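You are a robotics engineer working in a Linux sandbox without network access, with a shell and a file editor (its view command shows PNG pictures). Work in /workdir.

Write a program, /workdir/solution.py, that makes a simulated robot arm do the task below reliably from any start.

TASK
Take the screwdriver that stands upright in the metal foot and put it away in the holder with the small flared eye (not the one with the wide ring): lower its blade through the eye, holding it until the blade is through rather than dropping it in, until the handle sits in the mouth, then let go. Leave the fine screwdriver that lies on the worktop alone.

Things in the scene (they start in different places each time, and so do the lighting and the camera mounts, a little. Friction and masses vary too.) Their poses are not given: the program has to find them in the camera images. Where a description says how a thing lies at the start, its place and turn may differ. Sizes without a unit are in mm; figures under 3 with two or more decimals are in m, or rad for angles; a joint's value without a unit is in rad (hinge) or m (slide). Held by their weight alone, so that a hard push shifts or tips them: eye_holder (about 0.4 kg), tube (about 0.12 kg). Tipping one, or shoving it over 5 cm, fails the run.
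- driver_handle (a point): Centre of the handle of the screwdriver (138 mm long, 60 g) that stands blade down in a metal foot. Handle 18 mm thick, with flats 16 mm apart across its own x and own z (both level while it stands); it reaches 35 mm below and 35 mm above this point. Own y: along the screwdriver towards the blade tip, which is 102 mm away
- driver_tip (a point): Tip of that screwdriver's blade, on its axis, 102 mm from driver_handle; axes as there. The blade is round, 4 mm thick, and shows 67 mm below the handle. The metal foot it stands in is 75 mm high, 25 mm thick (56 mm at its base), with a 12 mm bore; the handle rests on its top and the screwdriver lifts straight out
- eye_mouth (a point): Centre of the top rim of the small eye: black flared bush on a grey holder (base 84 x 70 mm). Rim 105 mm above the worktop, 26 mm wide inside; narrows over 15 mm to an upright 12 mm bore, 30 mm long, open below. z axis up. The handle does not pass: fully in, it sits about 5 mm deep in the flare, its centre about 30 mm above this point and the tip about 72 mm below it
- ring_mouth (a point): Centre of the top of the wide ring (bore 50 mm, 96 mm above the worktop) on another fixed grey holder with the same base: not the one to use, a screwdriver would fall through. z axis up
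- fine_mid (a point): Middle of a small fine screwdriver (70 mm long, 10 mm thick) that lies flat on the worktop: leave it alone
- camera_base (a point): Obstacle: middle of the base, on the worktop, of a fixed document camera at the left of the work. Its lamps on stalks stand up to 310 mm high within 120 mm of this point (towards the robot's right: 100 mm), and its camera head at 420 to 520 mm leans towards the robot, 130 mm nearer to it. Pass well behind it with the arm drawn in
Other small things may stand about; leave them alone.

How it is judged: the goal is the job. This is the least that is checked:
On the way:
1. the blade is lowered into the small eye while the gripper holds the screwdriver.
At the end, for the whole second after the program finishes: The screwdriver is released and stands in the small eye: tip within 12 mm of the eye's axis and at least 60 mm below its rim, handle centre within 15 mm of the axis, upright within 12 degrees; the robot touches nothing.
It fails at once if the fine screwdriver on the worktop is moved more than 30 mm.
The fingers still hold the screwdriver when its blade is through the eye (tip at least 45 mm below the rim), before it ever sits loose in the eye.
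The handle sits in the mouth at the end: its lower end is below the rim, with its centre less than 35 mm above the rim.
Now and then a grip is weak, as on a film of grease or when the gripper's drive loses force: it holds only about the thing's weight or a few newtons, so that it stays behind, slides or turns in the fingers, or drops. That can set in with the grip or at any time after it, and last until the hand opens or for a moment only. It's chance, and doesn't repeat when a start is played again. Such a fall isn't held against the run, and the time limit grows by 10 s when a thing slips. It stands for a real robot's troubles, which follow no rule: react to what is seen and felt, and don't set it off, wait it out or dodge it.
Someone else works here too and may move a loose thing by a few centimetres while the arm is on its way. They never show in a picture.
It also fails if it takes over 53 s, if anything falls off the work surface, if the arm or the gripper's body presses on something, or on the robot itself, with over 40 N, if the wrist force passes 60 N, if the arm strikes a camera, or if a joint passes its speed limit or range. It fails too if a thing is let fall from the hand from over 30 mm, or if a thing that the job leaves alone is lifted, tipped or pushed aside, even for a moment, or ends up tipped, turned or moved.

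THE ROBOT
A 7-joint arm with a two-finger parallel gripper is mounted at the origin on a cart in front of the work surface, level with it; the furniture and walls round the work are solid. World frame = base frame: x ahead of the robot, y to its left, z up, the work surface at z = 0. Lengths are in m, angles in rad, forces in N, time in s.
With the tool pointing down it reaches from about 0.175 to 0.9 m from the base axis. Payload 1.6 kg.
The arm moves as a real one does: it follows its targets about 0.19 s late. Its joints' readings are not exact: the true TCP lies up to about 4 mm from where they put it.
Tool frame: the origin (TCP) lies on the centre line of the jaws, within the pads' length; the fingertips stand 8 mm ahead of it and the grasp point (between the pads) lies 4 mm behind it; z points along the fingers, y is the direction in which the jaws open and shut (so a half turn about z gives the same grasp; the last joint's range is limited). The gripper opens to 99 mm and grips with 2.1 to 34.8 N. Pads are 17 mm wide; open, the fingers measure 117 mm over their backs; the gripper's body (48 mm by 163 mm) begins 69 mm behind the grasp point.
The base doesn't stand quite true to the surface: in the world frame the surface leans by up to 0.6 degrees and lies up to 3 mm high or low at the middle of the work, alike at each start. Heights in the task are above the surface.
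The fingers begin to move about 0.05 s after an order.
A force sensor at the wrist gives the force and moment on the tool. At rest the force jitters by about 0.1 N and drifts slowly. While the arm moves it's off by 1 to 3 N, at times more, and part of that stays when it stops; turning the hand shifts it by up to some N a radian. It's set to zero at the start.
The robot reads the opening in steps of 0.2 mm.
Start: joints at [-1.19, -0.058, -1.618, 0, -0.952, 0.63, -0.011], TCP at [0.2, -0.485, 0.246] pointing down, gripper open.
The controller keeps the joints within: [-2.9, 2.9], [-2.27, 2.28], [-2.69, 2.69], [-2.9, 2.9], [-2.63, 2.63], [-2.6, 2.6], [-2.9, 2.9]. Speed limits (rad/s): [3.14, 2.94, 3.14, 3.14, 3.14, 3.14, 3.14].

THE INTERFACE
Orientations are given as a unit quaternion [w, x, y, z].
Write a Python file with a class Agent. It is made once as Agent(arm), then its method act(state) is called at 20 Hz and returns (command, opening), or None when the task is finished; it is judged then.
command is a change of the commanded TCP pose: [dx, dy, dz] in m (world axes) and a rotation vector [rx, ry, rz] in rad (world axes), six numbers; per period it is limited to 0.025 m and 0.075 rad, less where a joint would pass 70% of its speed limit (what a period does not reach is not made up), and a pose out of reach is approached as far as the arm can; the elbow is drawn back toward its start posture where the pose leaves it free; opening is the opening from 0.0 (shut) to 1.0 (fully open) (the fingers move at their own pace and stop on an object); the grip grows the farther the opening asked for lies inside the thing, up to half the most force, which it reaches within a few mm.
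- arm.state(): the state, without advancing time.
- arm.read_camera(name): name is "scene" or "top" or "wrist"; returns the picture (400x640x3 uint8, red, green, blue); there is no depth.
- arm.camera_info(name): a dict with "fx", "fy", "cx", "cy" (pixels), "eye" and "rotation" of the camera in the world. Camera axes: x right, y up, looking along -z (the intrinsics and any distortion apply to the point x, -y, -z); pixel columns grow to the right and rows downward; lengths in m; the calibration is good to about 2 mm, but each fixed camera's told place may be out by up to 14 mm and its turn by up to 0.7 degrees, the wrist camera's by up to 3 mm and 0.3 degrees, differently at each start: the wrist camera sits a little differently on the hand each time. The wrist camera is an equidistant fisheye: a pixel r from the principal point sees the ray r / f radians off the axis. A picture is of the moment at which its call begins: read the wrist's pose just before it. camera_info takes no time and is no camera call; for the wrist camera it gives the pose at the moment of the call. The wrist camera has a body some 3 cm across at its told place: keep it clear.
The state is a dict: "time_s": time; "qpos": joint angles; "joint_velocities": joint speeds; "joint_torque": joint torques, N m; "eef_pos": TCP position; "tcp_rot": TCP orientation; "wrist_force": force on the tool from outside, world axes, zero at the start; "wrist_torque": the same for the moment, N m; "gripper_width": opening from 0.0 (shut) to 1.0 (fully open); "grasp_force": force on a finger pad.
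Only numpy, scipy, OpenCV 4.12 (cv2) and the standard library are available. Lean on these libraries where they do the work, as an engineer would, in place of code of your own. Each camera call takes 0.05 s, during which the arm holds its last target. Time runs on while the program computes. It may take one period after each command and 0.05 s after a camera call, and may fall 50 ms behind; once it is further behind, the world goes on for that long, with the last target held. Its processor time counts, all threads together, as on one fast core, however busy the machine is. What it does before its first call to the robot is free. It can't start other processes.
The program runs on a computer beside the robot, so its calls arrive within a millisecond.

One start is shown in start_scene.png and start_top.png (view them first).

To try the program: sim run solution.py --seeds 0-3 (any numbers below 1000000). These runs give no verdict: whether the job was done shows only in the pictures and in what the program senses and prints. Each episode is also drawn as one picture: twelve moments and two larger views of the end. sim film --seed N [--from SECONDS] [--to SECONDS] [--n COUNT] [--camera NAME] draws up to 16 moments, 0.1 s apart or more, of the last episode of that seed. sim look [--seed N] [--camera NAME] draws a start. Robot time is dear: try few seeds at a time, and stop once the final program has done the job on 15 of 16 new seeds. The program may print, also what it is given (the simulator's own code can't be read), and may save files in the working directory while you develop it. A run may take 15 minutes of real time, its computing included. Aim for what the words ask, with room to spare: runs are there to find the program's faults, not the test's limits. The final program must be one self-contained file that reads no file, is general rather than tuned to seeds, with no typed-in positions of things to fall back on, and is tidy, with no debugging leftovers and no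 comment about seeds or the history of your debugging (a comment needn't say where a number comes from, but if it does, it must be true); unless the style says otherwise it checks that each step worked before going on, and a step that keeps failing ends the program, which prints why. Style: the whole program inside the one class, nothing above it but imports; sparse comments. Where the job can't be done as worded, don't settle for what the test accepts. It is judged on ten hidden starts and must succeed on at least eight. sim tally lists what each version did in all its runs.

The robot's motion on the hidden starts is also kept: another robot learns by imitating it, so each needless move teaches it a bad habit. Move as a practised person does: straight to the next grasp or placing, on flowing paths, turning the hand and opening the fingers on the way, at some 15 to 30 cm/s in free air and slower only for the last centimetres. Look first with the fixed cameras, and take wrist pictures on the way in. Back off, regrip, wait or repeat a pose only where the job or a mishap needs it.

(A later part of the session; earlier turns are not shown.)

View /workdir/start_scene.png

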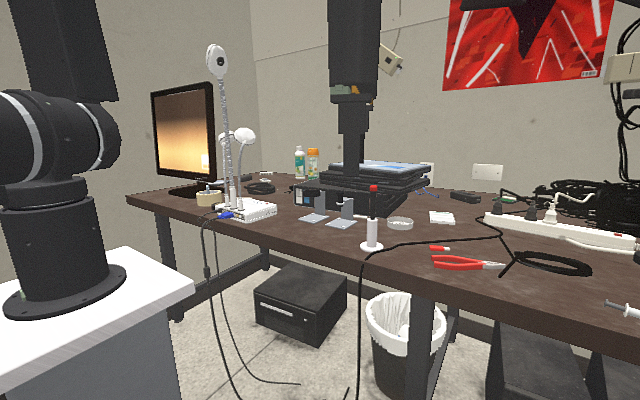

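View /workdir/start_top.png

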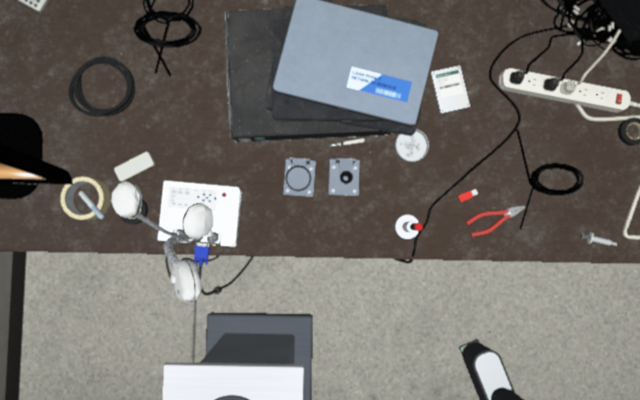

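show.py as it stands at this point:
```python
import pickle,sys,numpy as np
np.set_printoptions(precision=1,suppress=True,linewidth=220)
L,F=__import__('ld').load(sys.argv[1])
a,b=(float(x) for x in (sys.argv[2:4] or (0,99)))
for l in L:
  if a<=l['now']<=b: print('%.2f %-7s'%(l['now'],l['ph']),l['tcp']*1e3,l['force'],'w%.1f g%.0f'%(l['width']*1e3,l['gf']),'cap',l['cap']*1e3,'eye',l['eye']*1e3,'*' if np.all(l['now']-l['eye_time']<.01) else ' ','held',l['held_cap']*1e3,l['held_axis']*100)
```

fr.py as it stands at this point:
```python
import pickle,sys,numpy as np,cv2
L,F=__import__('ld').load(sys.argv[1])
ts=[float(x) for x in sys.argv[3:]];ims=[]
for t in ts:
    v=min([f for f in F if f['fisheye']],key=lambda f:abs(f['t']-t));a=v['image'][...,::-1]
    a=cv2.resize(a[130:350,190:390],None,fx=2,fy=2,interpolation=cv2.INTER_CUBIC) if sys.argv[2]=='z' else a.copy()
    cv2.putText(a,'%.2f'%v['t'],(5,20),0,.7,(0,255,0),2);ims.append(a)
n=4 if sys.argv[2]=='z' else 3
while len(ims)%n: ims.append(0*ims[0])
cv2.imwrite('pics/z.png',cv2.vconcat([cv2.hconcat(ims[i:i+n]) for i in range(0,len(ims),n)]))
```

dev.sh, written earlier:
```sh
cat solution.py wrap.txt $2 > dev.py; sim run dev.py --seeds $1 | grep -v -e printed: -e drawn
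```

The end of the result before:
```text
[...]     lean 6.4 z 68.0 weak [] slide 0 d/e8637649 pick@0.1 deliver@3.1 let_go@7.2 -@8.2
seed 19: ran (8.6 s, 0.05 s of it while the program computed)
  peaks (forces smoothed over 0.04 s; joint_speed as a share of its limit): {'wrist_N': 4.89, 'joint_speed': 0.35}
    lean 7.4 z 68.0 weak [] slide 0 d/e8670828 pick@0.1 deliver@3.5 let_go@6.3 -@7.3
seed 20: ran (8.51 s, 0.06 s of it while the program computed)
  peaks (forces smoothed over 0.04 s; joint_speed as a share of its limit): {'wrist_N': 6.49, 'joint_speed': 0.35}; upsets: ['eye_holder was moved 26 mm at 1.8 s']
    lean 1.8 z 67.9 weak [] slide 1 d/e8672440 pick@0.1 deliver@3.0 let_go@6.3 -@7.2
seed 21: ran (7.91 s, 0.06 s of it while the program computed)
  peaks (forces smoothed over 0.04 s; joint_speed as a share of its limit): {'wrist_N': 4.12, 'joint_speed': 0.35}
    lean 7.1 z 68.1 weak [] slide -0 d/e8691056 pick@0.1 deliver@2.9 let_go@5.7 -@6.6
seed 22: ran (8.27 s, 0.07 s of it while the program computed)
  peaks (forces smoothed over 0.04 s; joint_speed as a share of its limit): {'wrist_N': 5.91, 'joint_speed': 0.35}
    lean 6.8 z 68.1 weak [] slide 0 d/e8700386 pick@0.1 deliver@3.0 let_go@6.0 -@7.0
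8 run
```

```bash
cd /workdir; cat > t8.py <<'E'
import glob,numpy as np,solution,ld,sys
np.set_printoptions(precision=1,suppress=True,linewidth=250)
A=solution.Agent(None)
def cap(v,p):
    return min([v['eye']+r*d for r,d,_ in A.find_caps(v)],key=lambda c:np.linalg.norm(c-p))
for f in sys.argv[1:]:
    L,F=ld.load(f);W=[v for v in F if v['fisheye']]
    i=[k for k,l in enumerate(L) if l['ph']=='let_go']
    if not i: continue
    i=i[-1]
    while L[i-1]['ph']=='let_go': i-=1
    g=[l for l in L if l['ph']=='pick' and l['width']>.045][-1];at=lambda t:min(W,key=lambda v:abs(v['t']-t))
    c0=cap(at(g['now']-.05),g['cap']);e=L[-1]['eye']
    c1=[cap(at(L[i]['now']+d),L[-1]['cap']) for d in (.3,.4,.5)]
    print(f,'tcp rise %.1f'%((L[i+2]['tcp'][2]-g['tcp'][2])*1e3),'cap rise',np.array([c[2]-c0[2] for c in c1])*1e3,'off',(c1[1]-e)[:2]*1e3,'F',L[i]['force']-np.median([x['force'] for x in L[i-14:i-6]],0),'w %.1f'%(L[i]['width']*1e3))
E
python3 t8.py d/e*; python3 show.py d/e8637435 5.2 6.6 | cut -c1-170
```

```text
d/e8561931 tcp rise 23.1 cap rise [27.  27.  27.5] off [ 2.5 -0.1] F [-1.1  1.4  3.4] w 21.3
d/e8607387 tcp rise 24.4 cap rise [29.4 29.2 29.5] off [-1.9 -4.3] F [0.6 1.5 3.1] w 17.2
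d/e8637435 tcp rise 26.5 cap rise [22.5 21.8 21.7] off [-0.  -1.1] F [-0.   0.4  3.2] w 18.6
d/e8637472 tcp rise 25.8 cap rise [19.8 19.  17.2] off [6.7 8.4] F [-1.   1.5  7. ] w 20.8
d/e8637591 tcp rise 26.6 cap rise [24.1 24.1 24.4] off [5.8 5.9] F [-0.3  0.1  4.9] w 18.0
d/e8637649 tcp rise 26.3 cap rise [25.1 25.7 25.9] off [4.9 3.4] F [-0.1  0.4  3.5] w 18.8
d/e8670828 tcp rise 27.7 cap rise [23.5 23.9 24.8] off [6.8 3.6] F [-0.2  0.5  4.5] w 16.9
d/e8672440 tcp rise 21.6 cap rise [16.2 16.3 16.4] off [2.6 4.2] F [0.4 1.9 5.8] w 19.1
d/e8691056 tcp rise 27.8 cap rise [26.2 26.  26.1] off [5.3 5. ] F [-0.   1.1  3.3] w 18.6
d/e8700386 tcp rise 27.0 cap rise [26.4 26.8 26.7] off [-2.7  6. ] F [-1.2  0.9  5.2] w 21.5
5.25 deliver [ 492.5 -388.4  222.5] [-0.3 -0.5 -0.4] w18.6 g17 cap [ 478.5 -162.9  149.5] eye [ 495.1 -387.8  106.5] * held [  0.8   1.6 -35.1] [  0.   0. 100.]
5.35 deliver [ 492.8 -388.8  216. ] [-0.7  0.4 -0.6] w18.6 g17 cap [ 478.5 -162.9  149.5] eye [ 495.2 -387.8  106.5] * held [  0.8   1.6 -35. ] [  0.   0. 100.]
5.45 deliver [ 493.  -389.1  209. ] [-0.7  0.2 -0.9] w18.6 g17 cap [ 478.5 -162.9  149.5] eye [ 495.2 -387.8  106.5] * held [  0.8   1.6 -35.1] [  0.   0. 100.]
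5.55 deliver [ 493.2 -389.4  201.5] [-0.1  0.  -0.3] w18.6 g17 cap [ 478.5 -162.9  149.5] eye [ 495.2 -387.8  106.5] * held [  0.8   1.6 -35. ] [  0.   0. 100.]
5.65 deliver [ 493.2 -389.7  192.7] [-0.8 -0.1 -0.5] w18.6 g17 cap [ 478.5 -162.9  149.5] eye [ 495.2 -387.9  106.5] * held [  0.8   1.6 -35. ] [  0.   0. 100.]
5.75 deliver [ 493.1 -389.6  182.7] [-0.4  0.1 -0. ] w18.6 g17 cap [ 478.5 -162.9  149.5] eye [ 495.2 -387.9  106.5] * held [  0.8   1.6 -34.9] [  0.   0. 100.]
5.85 deliver [ 493.  -389.7  172.5] [-0.1  0.1 -0.9] w18.6 g17 cap [ 478.5 -162.9  149.5] eye [ 495.1 -387.9  106.5] * held [  0.8   1.6 -34.9] [  0.   0. 100.]
5.95 deliver [ 493.  -389.8  162.6] [-0.9  0.8 -1. ] w18.6 g17 cap [ 478.5 -162.9  149.5] eye [ 495.1 -388.   106.5] * held [  0.8   1.6 -35. ] [  0.   0. 100.]
6.05 deliver [ 492.8 -389.6  153.2] [-0.5  0.5 -1.3] w18.6 g17 cap [ 478.5 -162.9  149.5] eye [ 495.  -388.2  106.5] * held [  0.8   1.6 -35. ] [  0.   0. 100.]
6.10 deliver [ 492.6 -389.5  149.7] [-0.1 -0.  -1.4] w18.6 g17 cap [ 478.5 -162.9  149.5] eye [ 495.  -388.2  106.5]   held [  0.8   1.6 -35. ] [  0.   0. 100.]
6.15 deliver [ 492.6 -389.5  147.2] [-0.8 -0.2 -0.9] w18.6 g17 cap [ 478.5 -162.9  149.5] eye [ 495.  -388.2  106.5]   held [  0.8   1.6 -35. ] [  0.   0. 100.]
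6.20 deliver [ 492.7 -389.6  145.7] [-0.6 -0.3 -1.1] w18.6 g17 cap [ 478.5 -162.9  149.5] eye [ 495.  -388.2  106.5]   held [  0.8   1.6 -35. ] [  0.   0. 100.]
6.25 deliver [ 492.9 -389.9  144.7] [-0.3 -0.4 -0.6] w18.6 g17 cap [ 478.5 -162.9  149.5] eye [ 495.  -388.2  106.5]   held [  0.8   1.6 -35. ] [  0.   0. 100.]
6.30 deliver [ 493.1 -390.1  144. ] [-0.6  0.1  0. ] w18.6 g17 cap [ 478.5 -162.9  149.5] eye [ 495.  -388.2  106.5]   held [  0.8   1.6 -35. ] [  0.   0. 100.]
6.35 let_go  [ 493.2 -390.2  143.3] [-0.6  0.5  2.7] w18.6 g17 cap [ 478.5 -162.9  149.5] eye [ 495.  -388.2  106.5]   held [  0.8   1.6 -35. ] [  0.   0. 100.]
6.40 let_go  [ 493.5 -390.3  142.6] [0.2 0.5 0.3] w18.6 g17 cap [ 478.5 -162.9  149.5] eye [ 495.  -388.2  106.5]   held [  0.8   1.6 -35. ] [  0.   0. 100.]
6.50 let_go  [ 493.2 -390.5  141.6] [ 0.2 -0.2 -0.4] w35.2 g0 cap [ 478.5 -162.9  149.5] eye [ 495.  -388.2  106.5]   held [  0.8   1.6 -35. ] [  0.   0. 100.]
6.60 let_go  [ 493.1 -391.1  142.5] [-0.3 -0.4 -0.1] w47.7 g0 cap [ 478.5 -162.9  149.5] eye [ 495.  -388.2  106.5]   held [  0.8   1.6 -35. ] [  0.   0. 100.]
```

```bash
cd /workdir; cat > t9.py <<'E'
import glob,numpy as np,solution,ld,sys
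np.set_printoptions(precision=1,suppress=True,linewidth=250)
A=solution.Agent(None)
def tri(vs,p):
    M=np.zeros((3,3));b=np.zeros(3)
    for v in vs:
        r,d,q=min(A.find_caps(v),key=lambda c:np.linalg.norm(v['eye']+c[0]*c[1]-p))
        if q<.85: continue
        P=(np.eye(3)-np.outer(r,r))/d**2;M+=P;b+=P@v['eye']
    return np.linalg.solve(M,b)
for f in sys.argv[1:]:
    L,F=ld.load(f);W=[v for v in F if v['fisheye']]
    if L[-2]['ph']!='let_go': continue
    i=len(L)-2
    while L[i-1]['ph']=='let_go': i-=1
    t=[l for l in L if l['ph']=='deliver'][0]['now']
    g=[l for l in L if l['ph']=='pick' and l['width']>.045 and l['now']<t][-1]
    c0=tri([v for v in W if v['t']<g['now'] and v['tcp'][2]<.19 and A.apart(v['tcp'],g['cap'])<.01],g['cap'])
    c1=tri([v for v in W if v['t']>L[i]['now']+.4],L[-1]['cap']);o=(c1-L[-1]['eye'])[:2]
    print(f,'cap in foot %.1f  in eye %.1f  centre above rim %.1f'%(c0[2]*1e3,c1[2]*1e3,5+(c1[2]-c0[2])*1e3),'off',o*1e3)
E
python3 t9.py d/e*; python3 show.py d/e8561931 4.6 7.4 | cut -c1-140
```

```text
d/e8561931 cap in foot 147.7  in eye 173.5  centre above rim 30.8 off [2.8 0.3]
d/e8607387 cap in foot 148.4  in eye 173.3  centre above rim 29.9 off [-2.  -5.7]
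d/e8637435 cap in foot 148.6  in eye 173.9  centre above rim 30.3 off [-0.3 -2.4]
d/e8637472 cap in foot 148.2  in eye 172.8  centre above rim 29.6 off [6.  6.1]
d/e8637591 cap in foot 150.0  in eye 173.3  centre above rim 28.3 off [5.4 4.9]
d/e8637649 cap in foot 150.2  in eye 175.1  centre above rim 29.9 off [5.5 4.7]
d/e8670828 cap in foot 146.0  in eye 175.2  centre above rim 34.2 off [6.6 2.3]
d/e8672440 cap in foot 148.9  in eye 170.6  centre above rim 26.6 off [1.7 0.9]
d/e8691056 cap in foot 148.6  in eye 173.9  centre above rim 30.3 off [5.3 4.8]
d/e8700386 cap in foot 148.1  in eye 172.2  centre above rim 29.2 off [-2.3  6.7]
4.63 deliver [ 554.6 -216.3  228.8] [-0.2 -0.1  0.5] w21.3 g17 cap [ 464.7 -463.4  149.3] eye [ 555.  -214.3  106.3] * held [  0.9  -0.1 -35
4.73 deliver [ 554.6 -215.9  221.4] [ 0.7 -0.4  0.5] w21.3 g17 cap [ 464.7 -463.4  149.3] eye [ 554.9 -214.4  106.3] * held [  0.9  -0.1 -35
4.83 deliver [ 554.7 -215.9  214.3] [ 0.5  0.3 -0.2] w21.3 g17 cap [ 464.7 -463.4  149.3] eye [ 554.8 -214.5  106.3] * held [  0.9  -0.1 -35
4.93 deliver [ 554.8 -215.9  207.6] [-0.6 -0.2 -0.6] w21.3 g17 cap [ 464.7 -463.4  149.3] eye [ 554.8 -214.6  106.3] * held [  0.9  -0.1 -35
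5.03 deliver [ 554.9 -216.   200.6] [-0.6 -0.1 -0.9] w21.3 g17 cap [ 464.7 -463.4  149.3] eye [ 554.8 -214.6  106.3] * held [  0.9  -0.1 -35
5.13 deliver [ 555.1 -216.1  192.1] [-0.4 -0.8 -0.5] w21.3 g17 cap [ 464.7 -463.4  149.3] eye [ 571.  -223.6  106.3] * held [  0.9  -0.1 -35
5.18 deliver [ 555.  -216.1  187.2] [ 0.3 -0.8 -1.4] w21.3 g17 cap [ 464.7 -463.4  149.3] eye [ 571.  -223.6  106.3]   held [  0.9  -0.1 -35
5.28 deliver [ 553.4 -215.4  183.7] [-0.1 -0.  -1.9] w21.3 g17 cap [ 464.7 -463.4  149.3] eye [ 570.8 -223.6  106.3] * held [  0.9  -0.1 -35
5.38 deliver [ 554.5 -215.9  193.3] [-0.1  0.6 -2.2] w21.3 g17 cap [ 464.7 -463.4  149.3] eye [ 570.9 -223.5  106.3] * held [  0.9  -0.1 -35
5.48 deliver [ 555.8 -216.4  207.8] [-0.5  0.4 -1.2] w21.3 g17 cap [ 464.7 -463.4  149.3] eye [ 571.  -223.4  106.3] * held [  0.9  -0.1 -35
5.58 deliver [ 556.5 -216.7  222.3] [-1.7  1.3 -0.1] w21.3 g17 cap [ 464.7 -463.4  149.3] eye [ 571.1 -223.3  106.3] * held [  0.9  -0.1 -35
5.68 deliver [ 560.5 -218.8  233.9] [ 0.6 -0.2 -0.5] w21.3 g17 cap [ 464.7 -463.4  149.3] eye [ 571.2 -223.3  106.3] * held [  0.9  -0.1 -35
5.78 deliver [ 566.4 -221.9  238.6] [ 0.1 -0.2  0.7] w21.3 g17 cap [ 464.7 -463.4  149.3] eye [ 571.4 -223.2  106.3] * held [  0.9  -0.1 -35
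5.88 deliver [ 570.  -223.8  235.2] [ 0.8 -1.4 -0. ] w21.3 g17 cap [ 464.7 -463.4  149.3] eye [ 571.5 -223.3  106.3] * held [  0.9  -0.1 -35
5.98 deliver [ 570.5 -224.2  229.1] [ 0.1 -0.1 -0.5] w21.3 g17 cap [ 464.7 -463.4  149.3] eye [ 571.5 -223.3  106.3] * held [  0.9  -0.1 -35
6.08 deliver [ 570.9 -224.3  223.3] [-0.7 -0.2 -0.1] w21.3 g17 cap [ 464.7 -463.4  149.3] eye [ 571.5 -223.4  106.3] * held [  0.9  -0.1 -35
6.18 deliver [ 571.2 -224.4  217.3] [-0.2  0.5 -0.2] w21.3 g17 cap [ 464.7 -463.4  149.3] eye [ 571.5 -223.4  106.3] * held [  0.9  -0.1 -35
6.28 deliver [ 571.4 -224.5  210.8] [-0.1 -0.6 -0.5] w21.3 g17 cap [ 464.7 -463.4  149.3] eye [ 571.5 -223.4  106.3] * held [  0.9  -0.1 -35
6.38 deliver [ 571.5 -224.6  203.6] [-0.4  0.1 -0.9] w21.3 g17 cap [ 464.7 -463.4  149.3] eye [ 571.4 -223.5  106.3] * held [  0.9  -0.1 -35
6.48 deliver [ 571.7 -224.7  194.8] [0.3 0.6 0.3] w21.3 g17 cap [ 464.7 -463.4  149.3] eye [ 571.4 -223.5  106.3] * held [  0.9  -0.1 -35.2]
6.58 deliver [ 571.5 -224.7  184.9] [ 0.5 -0.5 -0.8] w21.3 g17 cap [ 464.7 -463.4  149.3] eye [ 571.4 -223.5  106.3] * held [  0.9  -0.1 -35
6.68 deliver [ 571.4 -224.8  174.8] [-0.2  0.1 -1.3] w21.3 g17 cap [ 464.7 -463.4  149.3] eye [ 571.5 -223.2  106.3] * held [  0.9  -0.1 -35
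6.78 deliver [ 571.4 -224.8  164.9] [ 0.6  0.1 -0.8] w21.3 g17 cap [ 464.7 -463.4  149.3] eye [ 571.6 -222.9  106.3] * held [  0.9  -0.1 -35
6.88 deliver [ 571.3 -224.8  155.2] [ 0.6 -0.4  0.4] w21.3 g17 cap [ 464.7 -463.4  149.3] eye [ 571.5 -222.8  106.3] * held [  0.9  -0.1 -35
6.93 deliver [ 571.1 -224.7  151.1] [ 0.2 -0.1 -0.1] w21.3 g17 cap [ 464.7 -463.4  149.3] eye [ 571.5 -222.8  106.3]   held [  0.9  -0.1 -35
6.98 deliver [ 571.  -224.6  147.9] [ 0.4 -0.5 -0.3] w21.3 g17 cap [ 464.7 -463.4  149.3] eye [ 571.5 -222.8  106.3]   held [  0.9  -0.1 -35
7.03 deliver [ 570.9 -224.6  145.7] [-0.1  0.1 -0.6] w21.3 g17 cap [ 464.7 -463.4  149.3] eye [ 571.5 -222.8  106.3]   held [  0.9  -0.1 -35
7.08 deliver [ 571.1 -224.6  144.3] [-0.2 -0.1 -0.4] w21.3 g17 cap [ 464.7 -463.4  149.3] eye [ 571.5 -222.8  106.3]   held [  0.9  -0.1 -35
7.13 deliver [ 571.4 -224.6  143.4] [ 0.3  0.  -0.1] w21.3 g17 cap [ 464.7 -463.4  149.3] eye [ 571.5 -222.8  106.3]   held [  0.9  -0.1 -35
7.18 deliver [ 571.5 -224.5  142.6] [-0.3  0.5  0.4] w21.3 g17 cap [ 464.7 -463.4  149.3] eye [ 571.5 -222.8  106.3]   held [  0.9  -0.1 -35
7.23 deliver [ 571.6 -224.3  141.7] [-0.6  1.   1.2] w21.3 g17 cap [ 464.7 -463.4  149.3] eye [ 571.5 -222.8  106.3]   held [  0.9  -0.1 -35
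7.28 deliver [ 571.7 -224.2  140.8] [-0.5  0.7  1.3] w21.3 g17 cap [ 464.7 -463.4  149.3] eye [ 571.5 -222.8  106.3]   held [  0.9  -0.1 -35
7.33 let_go  [ 571.8 -224.2  139.8] [-0.8  1.4  2.8] w21.3 g17 cap [ 464.7 -463.4  149.3] eye [ 571.5 -222.8  106.3]   held [  0.9  -0.1 -35
7.38 let_go  [ 571.9 -224.2  139. ] [-1.4  1.5  7.4] w21.3 g17 cap [ 464.7 -463.4  149.3] eye [ 571.5 -222.8  106.3]   held [  0.9  -0.1 -35
```

```bash
cd /workdir; rm -r d/*
cat > inj.txt <<'E'

MODE='%s'
B2=Agent
class Agent(B2):
    fired=None; picks=0
    def sense(s,st):
        if MODE=='weak' and s.picks==1 and s.L[-1]['ph']=='deliver' and st['eef_pos'][2]>.122: st=dict(st,grasp_force=3.)
        super().sense(st)
    def pick(s,h):
        if MODE=='tilt': s.DOWN=Rotation.from_rotvec([.14,0,0])*Base.DOWN
        r=yield from super().pick(h)
        if MODE=='tilt': s.DOWN=Base.DOWN; s.gripped_cap=s.held_cap-[.003,0,0]
        s.picks+=1
        return r
    def deliver(s):
        if MODE=='tilt':
            goal=s.target+[0,0,.11]
            for _ in range(10): yield from s.step(goal)
            for _ in range(5): yield from s.step(goal,s.DOWN)
        r=yield from super().deliver()
        print(r,round(s.now,1),s.held_axis.round(3))
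        return r
    def act(s,st):
        r=super().act(st)
        if r is None or s.picks!=1 or s.L[-1]['ph']!='deliver': return r
        tip=s.tcp+s.tip_offset()
        if s.fired is None and (MODE=='foot' and tip[2]>.045 or MODE=='eye' and s.apart(tip,s.eye)<.005 and tip[2]<.085): s.fired=s.now
        if s.fired and s.now-s.fired<.25: r=(r[0],.3)
        return r
E
i=23; for m in weak foot eye tilt; do sed "s/%s/$m/" inj.txt > i.txt; echo == $m; sh dev.sh $i i.txt; i=$((i+1)); done
```

```text
== weak
seed 23: ran (10.4 s)
  peaks (forces smoothed over 0.04 s; joint_speed as a share of its limit): {'wrist_N': 10.33, 'joint_speed': 0.34}; upsets: ['eye_holder was moved 27 mm at 5.4 s']
    put back 3.2 [0. 0. 1.]
    seated 8.2 [0. 0. 1.]
    lean 1.8 z 68.1 weak [2.9, 3.1] slide -0 d/e8784631 pick@0.1 deliver@2.6 pick@3.2 deliver@4.0 let_go@8.2 -@9.1
1 run
== foot
seed 24: ran (11.05 s)
  peaks (forces smoothed over 0.04 s; joint_speed as a share of its limit): {'wrist_N': 6.46, 'joint_speed': 0.35}; upsets: ['eye_holder was moved 35 mm at 1.5 s']
    lost 3.5 [0. 0. 1.]
    seated 8.8 [0. 0. 1.]
    lean 7.2 z 68.1 weak [3.2] slide -0 d/e8829907 pick@0.1 deliver@2.5 let_go@3.5 pick@3.9 deliver@5.5 let_go@8.8 -@9.8
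1 run
== eye
seed 25: ran (8.5 s)
  peaks (forces smoothed over 0.04 s; joint_speed as a share of its limit): {'wrist_N': 1.7, 'joint_speed': 0.35}
    seated 6.2 [0. 0. 1.]
    lean 0.7 z 67.9 weak [] slide 28 d/e8884047 pick@0.1 deliver@3.1 let_go@6.2 -@7.2
1 run
== tilt
seed 26: ran (9.2 s)
  peaks (forces smoothed over 0.04 s; joint_speed as a share of its limit): {'wrist_N': 6.54, 'joint_speed': 0.32}
    seated 7.0 [-0.191 -0.     0.982]
    lean 7.3 z 67.9 weak [] slide 5 d/e8931970 pick@0.1 deliver@3.2 let_go@7.0 -@7.9
1 run
```

```bash
cd /workdir; S() { python3 show.py $@ | sed 's/cap \[[^]]*\]//' ; }; S d/e8784631 2.6 4.2; echo; S d/e8829907 2.9 5.6; echo; S d/e8884047 5 6.5; echo; S d/e8931970 4.5 7.2;  python3 fr.py d/e8931970 z 3.1 4.6 5 5.5 6 6.4 6.6 7.8
```

View /workdir/pics/z.png

```text
2.65 deliver [ 502.1 -405.4  114.1] [-0.3 -0.2  1.8] w17.8 g17  eye [581.8 -94.6 108.2]   held [  1.    0.3 -37.1] [  0.   0. 100.]
2.75 deliver [ 502.1 -405.4  114.2] [ 0.3 -0.3 -0.4] w16.9 g17  eye [581.8 -94.6 108.2]   held [  1.    0.3 -37.1] [  0.   0. 100.]
2.85 deliver [ 501.1 -404.5  117.1] [ 0.1  0.3 -0.9] w16.9 g4  eye [581.8 -94.6 108.2]   held [  1.    0.3 -37.6] [  0.   0. 100.]
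2.90 deliver [ 500.8 -404.3  121.6] [-0.2 -0.2 -1.1] w16.9 g3  eye [581.8 -94.6 108.2]   held [  1.    0.3 -37.6] [  0.   0. 100.]
3.00 deliver [ 503.  -406.   127.1] [-0.1 -0.2  1.1] w16.9 g3  eye [581.8 -94.6 108.2]   held [  1.    0.3 -26.3] [  0.   0. 100.]
3.10 deliver [ 501.9 -405.2  121.2] [ 0.1 -0.2  0.5] w22.7 g3  eye [581.8 -94.6 108.2]   held [  1.    0.3 -26.3] [  0.   0. 100.]
3.20 pick    [ 500.2 -404.   115.5] [-0.4  0.4 -0.2] w43.6 g0  eye [581.8 -94.6 108.2]   held [  1.    0.3 -26.3] [  0.   0. 100.]
3.30 pick    [ 500.1 -404.3  114.6] [-0.1 -0.1 -0.1] w48.8 g0  eye [581.8 -94.6 108.2]   held [  1.    0.3 -26.3] [  0.   0. 100.]
3.40 pick    [ 500.4 -404.7  117.7] [-0.4  0.3 -0. ] w49.4 g0  eye [581.8 -94.6 108.2]   held [  1.    0.3 -26.3] [  0.   0. 100.]
3.50 pick    [ 501.8 -404.7  120.9] [0.5 0.1 0.7] w49.6 g0  eye [581.8 -94.6 108.2]   held [  1.    0.3 -26.3] [  0.   0. 100.]
3.60 pick    [ 502.5 -404.1  119.1] [-0.2 -0.5  0.5] w49.6 g0  eye [581.8 -94.6 108.2]   held [  1.    0.3 -26.3] [  0.   0. 100.]
3.70 pick    [ 502.2 -403.5  115.4] [-0.4 -0.1 -0. ] w49.6 g0  eye [581.8 -94.6 108.2]   held [  1.    0.3 -26.3] [  0.   0. 100.]
3.80 pick    [ 502.1 -403.2  113.6] [-0.2  0.2 -0. ] w43.7 g0  eye [581.8 -94.6 108.2]   held [  1.    0.3 -26.3] [  0.   0. 100.]
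3.90 pick    [ 502.3 -403.4  113.4] [-0.2 -0.2  0. ] w20.4 g0  eye [581.8 -94.6 108.2]   held [  1.    0.3 -26.3] [  0.   0. 100.]
4.00 deliver [ 502.4 -403.4  113.4] [-0.3 -0.2  0.5] w16.9 g17  eye [581.8 -94.6 106.3]   held [  0.8   0.8 -35.9] [  0.   0. 100.]
4.10 deliver [ 502.4 -403.4  113.5] [-0.2  0.  -0.7] w16.9 g17  eye [581.8 -94.6 106.3]   held [  0.8   0.8 -35.9] [  0.   0. 100.]
4.20 deliver [ 501.8 -402.9  117. ] [ 0.4  0.5 -1.3] w16.9 g17  eye [581.8 -94.6 106.3]   held [  0.8   0.8 -35.9] [  0.   0. 100.]

2.95 deliver [ 481.8 -383.7  146.4] [ 0.6  0.2 -0.8] w16.9 g17  eye [ 474.7 -191.8  105.8]   held [  1.5   3.5 -34.7] [  0.   0. 100.]
3.05 deliver [ 482.6 -384.3  169.4] [ 1.2 -0.6 -0.2] w16.9 g17  eye [ 474.7 -191.8  105.8]   held [  1.5   3.5 -34.6] [  0.   0. 100.]
3.15 deliver [ 483.2 -384.3  192.6] [ 0.5 -1.  -0.3] w22.6 g17  eye [ 474.7 -191.8  105.8]   held [  1.5   3.5 -34.6] [  0.   0. 100.]
3.25 deliver [ 483.  -379.7  210.9] [0.7 0.4 1.1] w28.9 g0  eye [ 474.7 -191.8  105.8]   held [1.5 3.5 8. ] [  0.   0. 100.]
3.35 deliver [ 481.4 -369.   224.3] [ 0.5 -0.3  0.1] w29.7 g0  eye [ 474.7 -191.8  105.8]   held [  1.5   3.5 116. ] [  0.   0. 100.]
3.45 deliver [ 480.  -359.7  240.2] [-0.8 -0.5 -0.7] w23.8 g0  eye [ 474.7 -191.8  105.8]   held [  1.5   3.5 151.2] [  0.   0. 100.]
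3.55 let_go  [ 480.4 -356.7  262.2] [ 0.3 -1.4 -1.3] w4.6 g0  eye [ 474.7 -191.8  105.8]   held [  1.5   3.5 151.2] [  0.   0. 100.]
3.60 let_go  [ 480.8 -356.5  274.2] [-0.5 -0.4  1. ] w1.6 g0  eye [ 474.7 -191.8  105.8]   held [  1.5   3.5 151.2] [  0.   0. 100.]
3.70 let_go  [ 483.1 -358.1  284.8] [0.  0.5 1.2] w18.1 g0  eye [ 474.7 -191.8  105.8]   held [  1.5   3.5 151.2] [  0.   0. 100.]
3.80 let_go  [ 480.1 -356.2  276.3] [ 0.   0.9 -0.5] w42.3 g0  eye [ 474.7 -191.8  105.8]   held [  1.5   3.5 151.2] [  0.   0. 100.]
3.90 pick    [ 478.6 -355.6  270.9] [ 0.2  0.  -0.6] w48.6 g0  eye [ 474.7 -191.8  105.8]   held [  1.5   3.5 151.2] [  0.   0. 100.]
4.00 pick    [ 479.3 -356.8  270.5] [-0.4  0.7 -0.3] w49.4 g0  eye [ 474.7 -191.8  105.8]   held [  1.5   3.5 151.2] [  0.   0. 100.]
4.10 pick    [ 480.7 -361.9  267.7] [-0.6  1.6  0.6] w49.6 g0  eye [ 474.7 -191.8  105.8]   held [  1.5   3.5 151.2] [  0.   0. 100.]
4.20 pick    [ 482.6 -371.1  257.8] [-0.7  0.7  1.2] w49.6 g0  eye [ 474.7 -191.8  105.8]   held [  1.5   3.5 151.2] [  0.   0. 100.]
4.30 pick    [ 483.8 -379.1  242.3] [-0.9  0.2  0.2] w49.6 g0  eye [ 474.7 -191.8  105.8]   held [  1.5   3.5 151.2] [  0.   0. 100.]
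4.40 pick    [ 483.7 -382.1  225.2] [-0.6  0.9 -0.2] w49.6 g0  eye [ 474.7 -191.8  105.8]   held [  1.5   3.5 151.2] [  0.   0. 100.]
4.50 pick    [ 483.7 -382.9  209.8] [0.4 0.7 0.1] w49.6 g0  eye [ 474.7 -191.8  105.8]   held [  1.5   3.5 151.2] [  0.   0. 100.]
4.60 pick    [ 484.1 -383.2  195.2] [-1.4  0.6  0.7] w49.6 g0  eye [ 474.7 -191.8  105.8]   held [  1.5   3.5 151.2] [  0.   0. 100.]
4.70 pick    [ 484.4 -383.4  179.9] [-0.2  1.3 -0.2] w49.6 g0  eye [ 474.7 -191.8  105.8]   held [  1.5   3.5 151.2] [  0.   0. 100.]
4.80 pick    [ 484.4 -383.5  163.8] [-0.6  0.6  0.3] w49.6 g0  eye [ 474.7 -191.8  105.8]   held [  1.5   3.5 151.2] [  0.   0. 100.]
4.90 pick    [ 484.2 -383.6  147.6] [-0.6  0.  -1.7] w49.6 g0  eye [ 474.7 -191.8  105.8]   held [  1.5   3.5 151.2] [  0.   0. 100.]
5.00 pick    [ 483.9 -383.4  132.6] [1.1 0.5 0.3] w49.6 g0  eye [ 474.7 -191.8  105.8]   held [  1.5   3.5 151.2] [  0.   0. 100.]
5.10 pick    [ 483.5 -383.2  121.7] [-0.4  0.2  0.3] w49.6 g0  eye [ 474.7 -191.8  105.8]   held [  1.5   3.5 151.2] [  0.   0. 100.]
5.20 pick    [ 483.6 -383.3  116.2] [ 0.   0.3 -0.2] w49.6 g0  eye [ 474.7 -191.8  105.8]   held [  1.5   3.5 151.2] [  0.   0. 100.]
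5.30 pick    [ 483.9 -383.5  114.7] [-0.   0.4 -0.1] w43.7 g0  eye [ 474.7 -191.8  105.8]   held [  1.5   3.5 151.2] [  0.   0. 100.]
5.40 pick    [ 484.1 -383.7  114.4] [-1.4 -0.6  0.3] w20.4 g0  eye [ 474.7 -191.8  105.8]   held [  1.5   3.5 151.2] [  0.   0. 100.]
5.50 deliver [ 484.1 -383.7  114.3] [-0.6  0.1  2.2] w16.9 g17  eye [ 474.7 -191.8  105. ]   held [  0.9   3.7 -33.7] [  0.   0. 100.]
5.60 deliver [ 484.1 -383.7  114.4] [ 0.2  0.  -1.2] w16.9 g17  eye [ 474.7 -191.8  105. ]   held [  0.9   3.7 -33.7] [  0.   0. 100.]

5.05 deliver [ 457.6 -417.8  239. ] [-0.3  0.2 -0.1] w21.6 g17  eye [ 454.4 -456.   106.3] * held [  1.    2.5 -35. ] [  0.   0. 100.]
5.15 deliver [ 454.7 -435.3  238.8] [-0.8 -1.4  0.2] w21.6 g17  eye [ 454.7 -456.1  106.3] * held [  1.    2.5 -35. ] [  0.   0. 100.]
5.25 deliver [ 453.  -447.7  238.5] [-0.7  0.2  0.9] w21.6 g17  eye [ 454.8 -456.5  106.3] * held [  1.    2.5 -35.1] [  0.   0. 100.]
5.35 deliver [ 452.1 -454.4  235. ] [ 0.6  0.1 -1. ] w21.6 g17  eye [ 454.9 -456.7  106.3] * held [  1.    2.5 -35.1] [  0.   0. 100.]
5.45 deliver [ 451.9 -457.   229.4] [ 0.6 -0.2 -1. ] w21.6 g17  eye [ 455.  -456.8  106.3] * held [  1.    2.5 -35.2] [  0.   0. 100.]
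5.55 deliver [ 452.  -457.8  222.8] [-0.2  0.   0.2] w21.6 g17  eye [ 455.  -456.8  106.3] * held [  1.    2.5 -35.2] [  0.   0. 100.]
5.65 deliver [ 452.  -458.2  215.9] [-0.6  0.4  0.5] w21.6 g17  eye [ 455.  -456.9  106.3] * held [  1.    2.5 -35.1] [  0.   0. 100.]
5.75 deliver [ 452.  -458.5  208.8] [ 0.2 -0.1 -0.3] w21.6 g17  eye [ 454.9 -456.9  106.3] * held [  1.    2.5 -35.1] [  0.   0. 100.]
5.85 deliver [ 452.  -458.9  201.5] [-1.   0.5  0.1] w21.6 g17  eye [ 454.9 -456.9  106.3] * held [  1.    2.5 -35.2] [  0.   0. 100.]
5.95 deliver [ 452.1 -459.1  192.8] [-0.3  0.5 -0.4] w21.6 g17  eye [ 454.8 -456.9  106.3] * held [  1.    2.5 -35.2] [  0.   0. 100.]
6.05 deliver [ 451.8 -459.   182.8] [-1.1  1.5 -0.9] w21.6 g17  eye [ 454.7 -456.9  106.3] * held [  1.    2.5 -35.2] [  0.   0. 100.]
6.15 deliver [ 451.8 -459.   172.7] [-0.9  0.7  0.3] w26.0 g17  eye [ 454.7 -456.9  106.3] * held [  1.    2.5 -35.2] [  0.   0. 100.]
6.25 let_go  [ 451.8 -459.1  162.9] [0.2 1.1 0.5] w29.2 g0  eye [ 454.7 -456.9  106.3]   held [ 1.   2.5 -7. ] [  0.   0. 100.]
6.30 let_go  [ 451.8 -459.1  157.9] [-0.3 -0.1  0.1] w29.5 g0  eye [ 454.7 -456.9  106.3]   held [ 1.   2.5 -7. ] [  0.   0. 100.]
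6.40 let_go  [ 450.6 -458.4  154.2] [-0.4  0.2 -0.7] w44.2 g0  eye [ 454.7 -456.9  106.3]   held [ 1.   2.5 -7. ] [  0.   0. 100.]
6.50 let_go  [ 451.5 -460.   159.8] [-0.5 -0.   0.7] w48.9 g0  eye [ 454.7 -456.9  106.3]   held [ 1.   2.5 -7. ] [  0.   0. 100.]

4.55 deliver [ 570.  -200.   222.7] [ 0.2  0.  -0.2] w18.0 g17  eye [ 574.1 -314.7  107.4]   held [  6.7   1.5 -36. ] [  0.   0. 100.]
4.65 deliver [ 570.  -199.1  223.2] [-0.2  0.6 -0.8] w18.0 g17  eye [ 574.1 -314.7  107.4]   held [  6.7   1.5 -36. ] [  0.   0. 100.]
4.75 deliver [ 570.2 -198.4  223.8] [-0.7  0.1 -0.7] w18.0 g17  eye [ 574.1 -314.7  107.4]   held [  6.7   1.5 -36. ] [  0.   0. 100.]
4.85 deliver [ 570.3 -198.5  224.4] [-0.7  1.2 -1.5] w18.0 g17  eye [ 563.9 -315.1  107.4] * held [  9.7   1.5 -32.6] [-12.2  -0.   99.3]
4.95 deliver [ 570.3 -202.7  228.1] [-0.6  1.3 -1.2] w18.0 g17  eye [ 563.9 -315.2  107.4] * held [  9.7   1.5 -32.6] [-12.2  -0.   99.3]
5.05 deliver [ 570.7 -214.1  235.8] [ 0.4  0.9 -0.7] w18.0 g17  eye [ 564.  -315.6  107.4] * held [  9.7   1.5 -32.6] [-12.2  -0.   99.3]
5.15 deliver [ 570.3 -231.9  241.6] [ 1.1  1.7 -1.4] w18.0 g17  eye [ 564.1 -316.   107.4] * held [  9.7   1.5 -32.6] [-12.2  -0.   99.3]
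5.25 deliver [ 568.2 -253.9  243.2] [1.  1.  0.1] w18.0 g17  eye [ 563.9 -319.2  107.4] * held [  9.7   1.5 -32.6] [-12.2  -0.   99.3]
5.35 deliver [ 566.3 -276.4  242.6] [-0.3 -0.8 -0.8] w18.0 g17  eye [ 563.9 -319.2  107.4]   held [ 13.1   1.5 -28.7] [-29.2  -0.   95.6]
5.45 deliver [ 564.7 -296.   241.5] [-0.2 -0.3 -0.1] w18.0 g17  eye [ 564.3 -319.6  107.4] * held [ 13.1   1.5 -28.7] [-29.2  -0.   95.6]
5.55 deliver [ 563.5 -309.2  237.9] [-0.3 -0.4  0.3] w18.0 g17  eye [ 564.7 -319.5  107.4] * held [ 11.2   1.5 -30.9] [-19.1  -0.   98.2]
5.65 deliver [ 562.6 -316.6  231.5] [-0.9  0.5 -0.9] w18.0 g17  eye [ 564.8 -319.   107.4] * held [ 11.2   1.5 -30.9] [-19.1  -0.   98.2]
5.75 deliver [ 562.8 -322.2  223.6] [-0.2 -0.5 -1. ] w18.0 g17  eye [ 565.  -318.9  107.4] * held [ 11.2   1.5 -30.9] [-19.1  -0.   98.2]
5.85 deliver [ 563.1 -323.6  216.9] [-0.1 -0.3 -0.8] w18.0 g17  eye [ 565.1 -318.7  107.4] * held [ 11.2   1.5 -30.9] [-19.1  -0.   98.2]
5.95 deliver [ 563.7 -323.6  211.3] [-0.7  0.2 -0.9] w18.0 g17  eye [ 565.3 -318.5  107.4] * held [ 11.2   1.5 -30.9] [-19.1  -0.   98.2]
6.05 deliver [ 564.1 -323.6  204.8] [-0.  -0.  -0.5] w18.0 g17  eye [ 565.3 -318.5  107.4] * held [ 11.2   1.5 -31. ] [-19.1  -0.   98.2]
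6.15 deliver [ 564.2 -323.7  196.1] [-0.3 -0.1 -1.3] w18.0 g17  eye [ 565.2 -318.6  107.4] * held [ 11.2   1.5 -31. ] [-19.1  -0.   98.2]
6.25 deliver [ 564.  -323.6  185.7] [-0.1  0.7 -0.3] w18.0 g17  eye [ 565.1 -318.6  107.4] * held [ 11.2   1.5 -31. ] [-19.1  -0.   98.2]
6.35 deliver [ 563.9 -323.7  175.3] [ 1.4 -0.  -0.4] w18.0 g17  eye [ 565.1 -318.8  107.4] * held [ 11.2   1.5 -31. ] [-19.1  -0.   98.2]
6.45 deliver [ 563.8 -323.8  165.3] [ 0.4  0.7 -0.2] w18.0 g17  eye [ 565.2 -318.7  107.4] * held [ 11.2   1.5 -30.9] [-19.1  -0.   98.2]
6.50 deliver [ 563.8 -324.   160.4] [0.4 0.5 0.1] w18.0 g17  eye [ 565.2 -318.7  107.4]   held [ 11.2   1.5 -30.9] [-19.1  -0.   98.2]
6.55 deliver [ 563.6 -323.9  156.1] [ 0.   0.5 -0.6] w18.0 g17  eye [ 565.2 -318.7  107.4]   held [ 11.2   1.5 -30.9] [-19.1  -0.   98.2]
6.60 deliver [ 563.4 -323.9  152.7] [-0.  -0.2 -1.4] w18.0 g17  eye [ 565.2 -318.7  107.4]   held [ 11.2   1.5 -30.9] [-19.1  -0.   98.2]
6.65 deliver [ 563.4 -323.9  150.2] [-0.1 -0.4 -1. ] w18.0 g17  eye [ 565.2 -318.7  107.4]   held [ 11.2   1.5 -30.9] [-19.1  -0.   98.2]
6.70 deliver [ 563.5 -324.   148.5] [-0.3  0.5 -0.9] w18.0 g17  eye [ 565.2 -318.7  107.4]   held [ 11.2   1.5 -30.9] [-19.1  -0.   98.2]
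6.75 deliver [ 563.7 -324.1  147.3] [-0.3 -0.1 -1. ] w18.0 g17  eye [ 565.2 -318.7  107.4]   held [ 11.2   1.5 -30.9] [-19.1  -0.   98.2]
6.80 deliver [ 563.9 -324.2  146.4] [ 0.4  0.  -0.5] w18.0 g17  eye [ 565.2 -318.7  107.4]   held [ 11.2   1.5 -30.9] [-19.1  -0.   98.2]
6.85 deliver [ 564.  -324.3  145.5] [ 0.2  0.2 -1.3] w18.0 g17  eye [ 565.2 -318.7  107.4]   held [ 11.2   1.5 -30.9] [-19.1  -0.   98.2]
6.90 deliver [ 564.  -324.4  144.6] [ 0.1  0.4 -0.9] w18.0 g17  eye [ 565.2 -318.7  107.4]   held [ 11.2   1.5 -30.9] [-19.1  -0.   98.2]
6.95 let_go  [ 564.  -324.3  143.7] [-0.3  0.4  5.9] w18.0 g17  eye [ 565.2 -318.7  107.4]   held [ 11.2   1.5 -30.9] [-19.1  -0.   98.2]
7.00 let_go  [ 564.2 -324.3  143.4] [-1.   0.1  8.4] w18.0 g17  eye [ 565.2 -318.7  107.4]   held [ 11.2   1.5 -30.9] [-19.1  -0.   98.2]
7.10 let_go  [ 564.4 -324.5  142.5] [ 0.6 -0.1  0.1] w34.6 g0  eye [ 565.2 -318.7  107.4]   held [ 11.2   1.5 -30.9] [-19.1  -0.   98.2]
7.20 let_go  [ 564.2 -324.4  142.8] [0.1 0.1 0. ] w47.7 g0  eye [ 565.2 -318.7  107.4]   held [ 11.2   1.5 -30.9] [-19.1  -0.   98.2]
```

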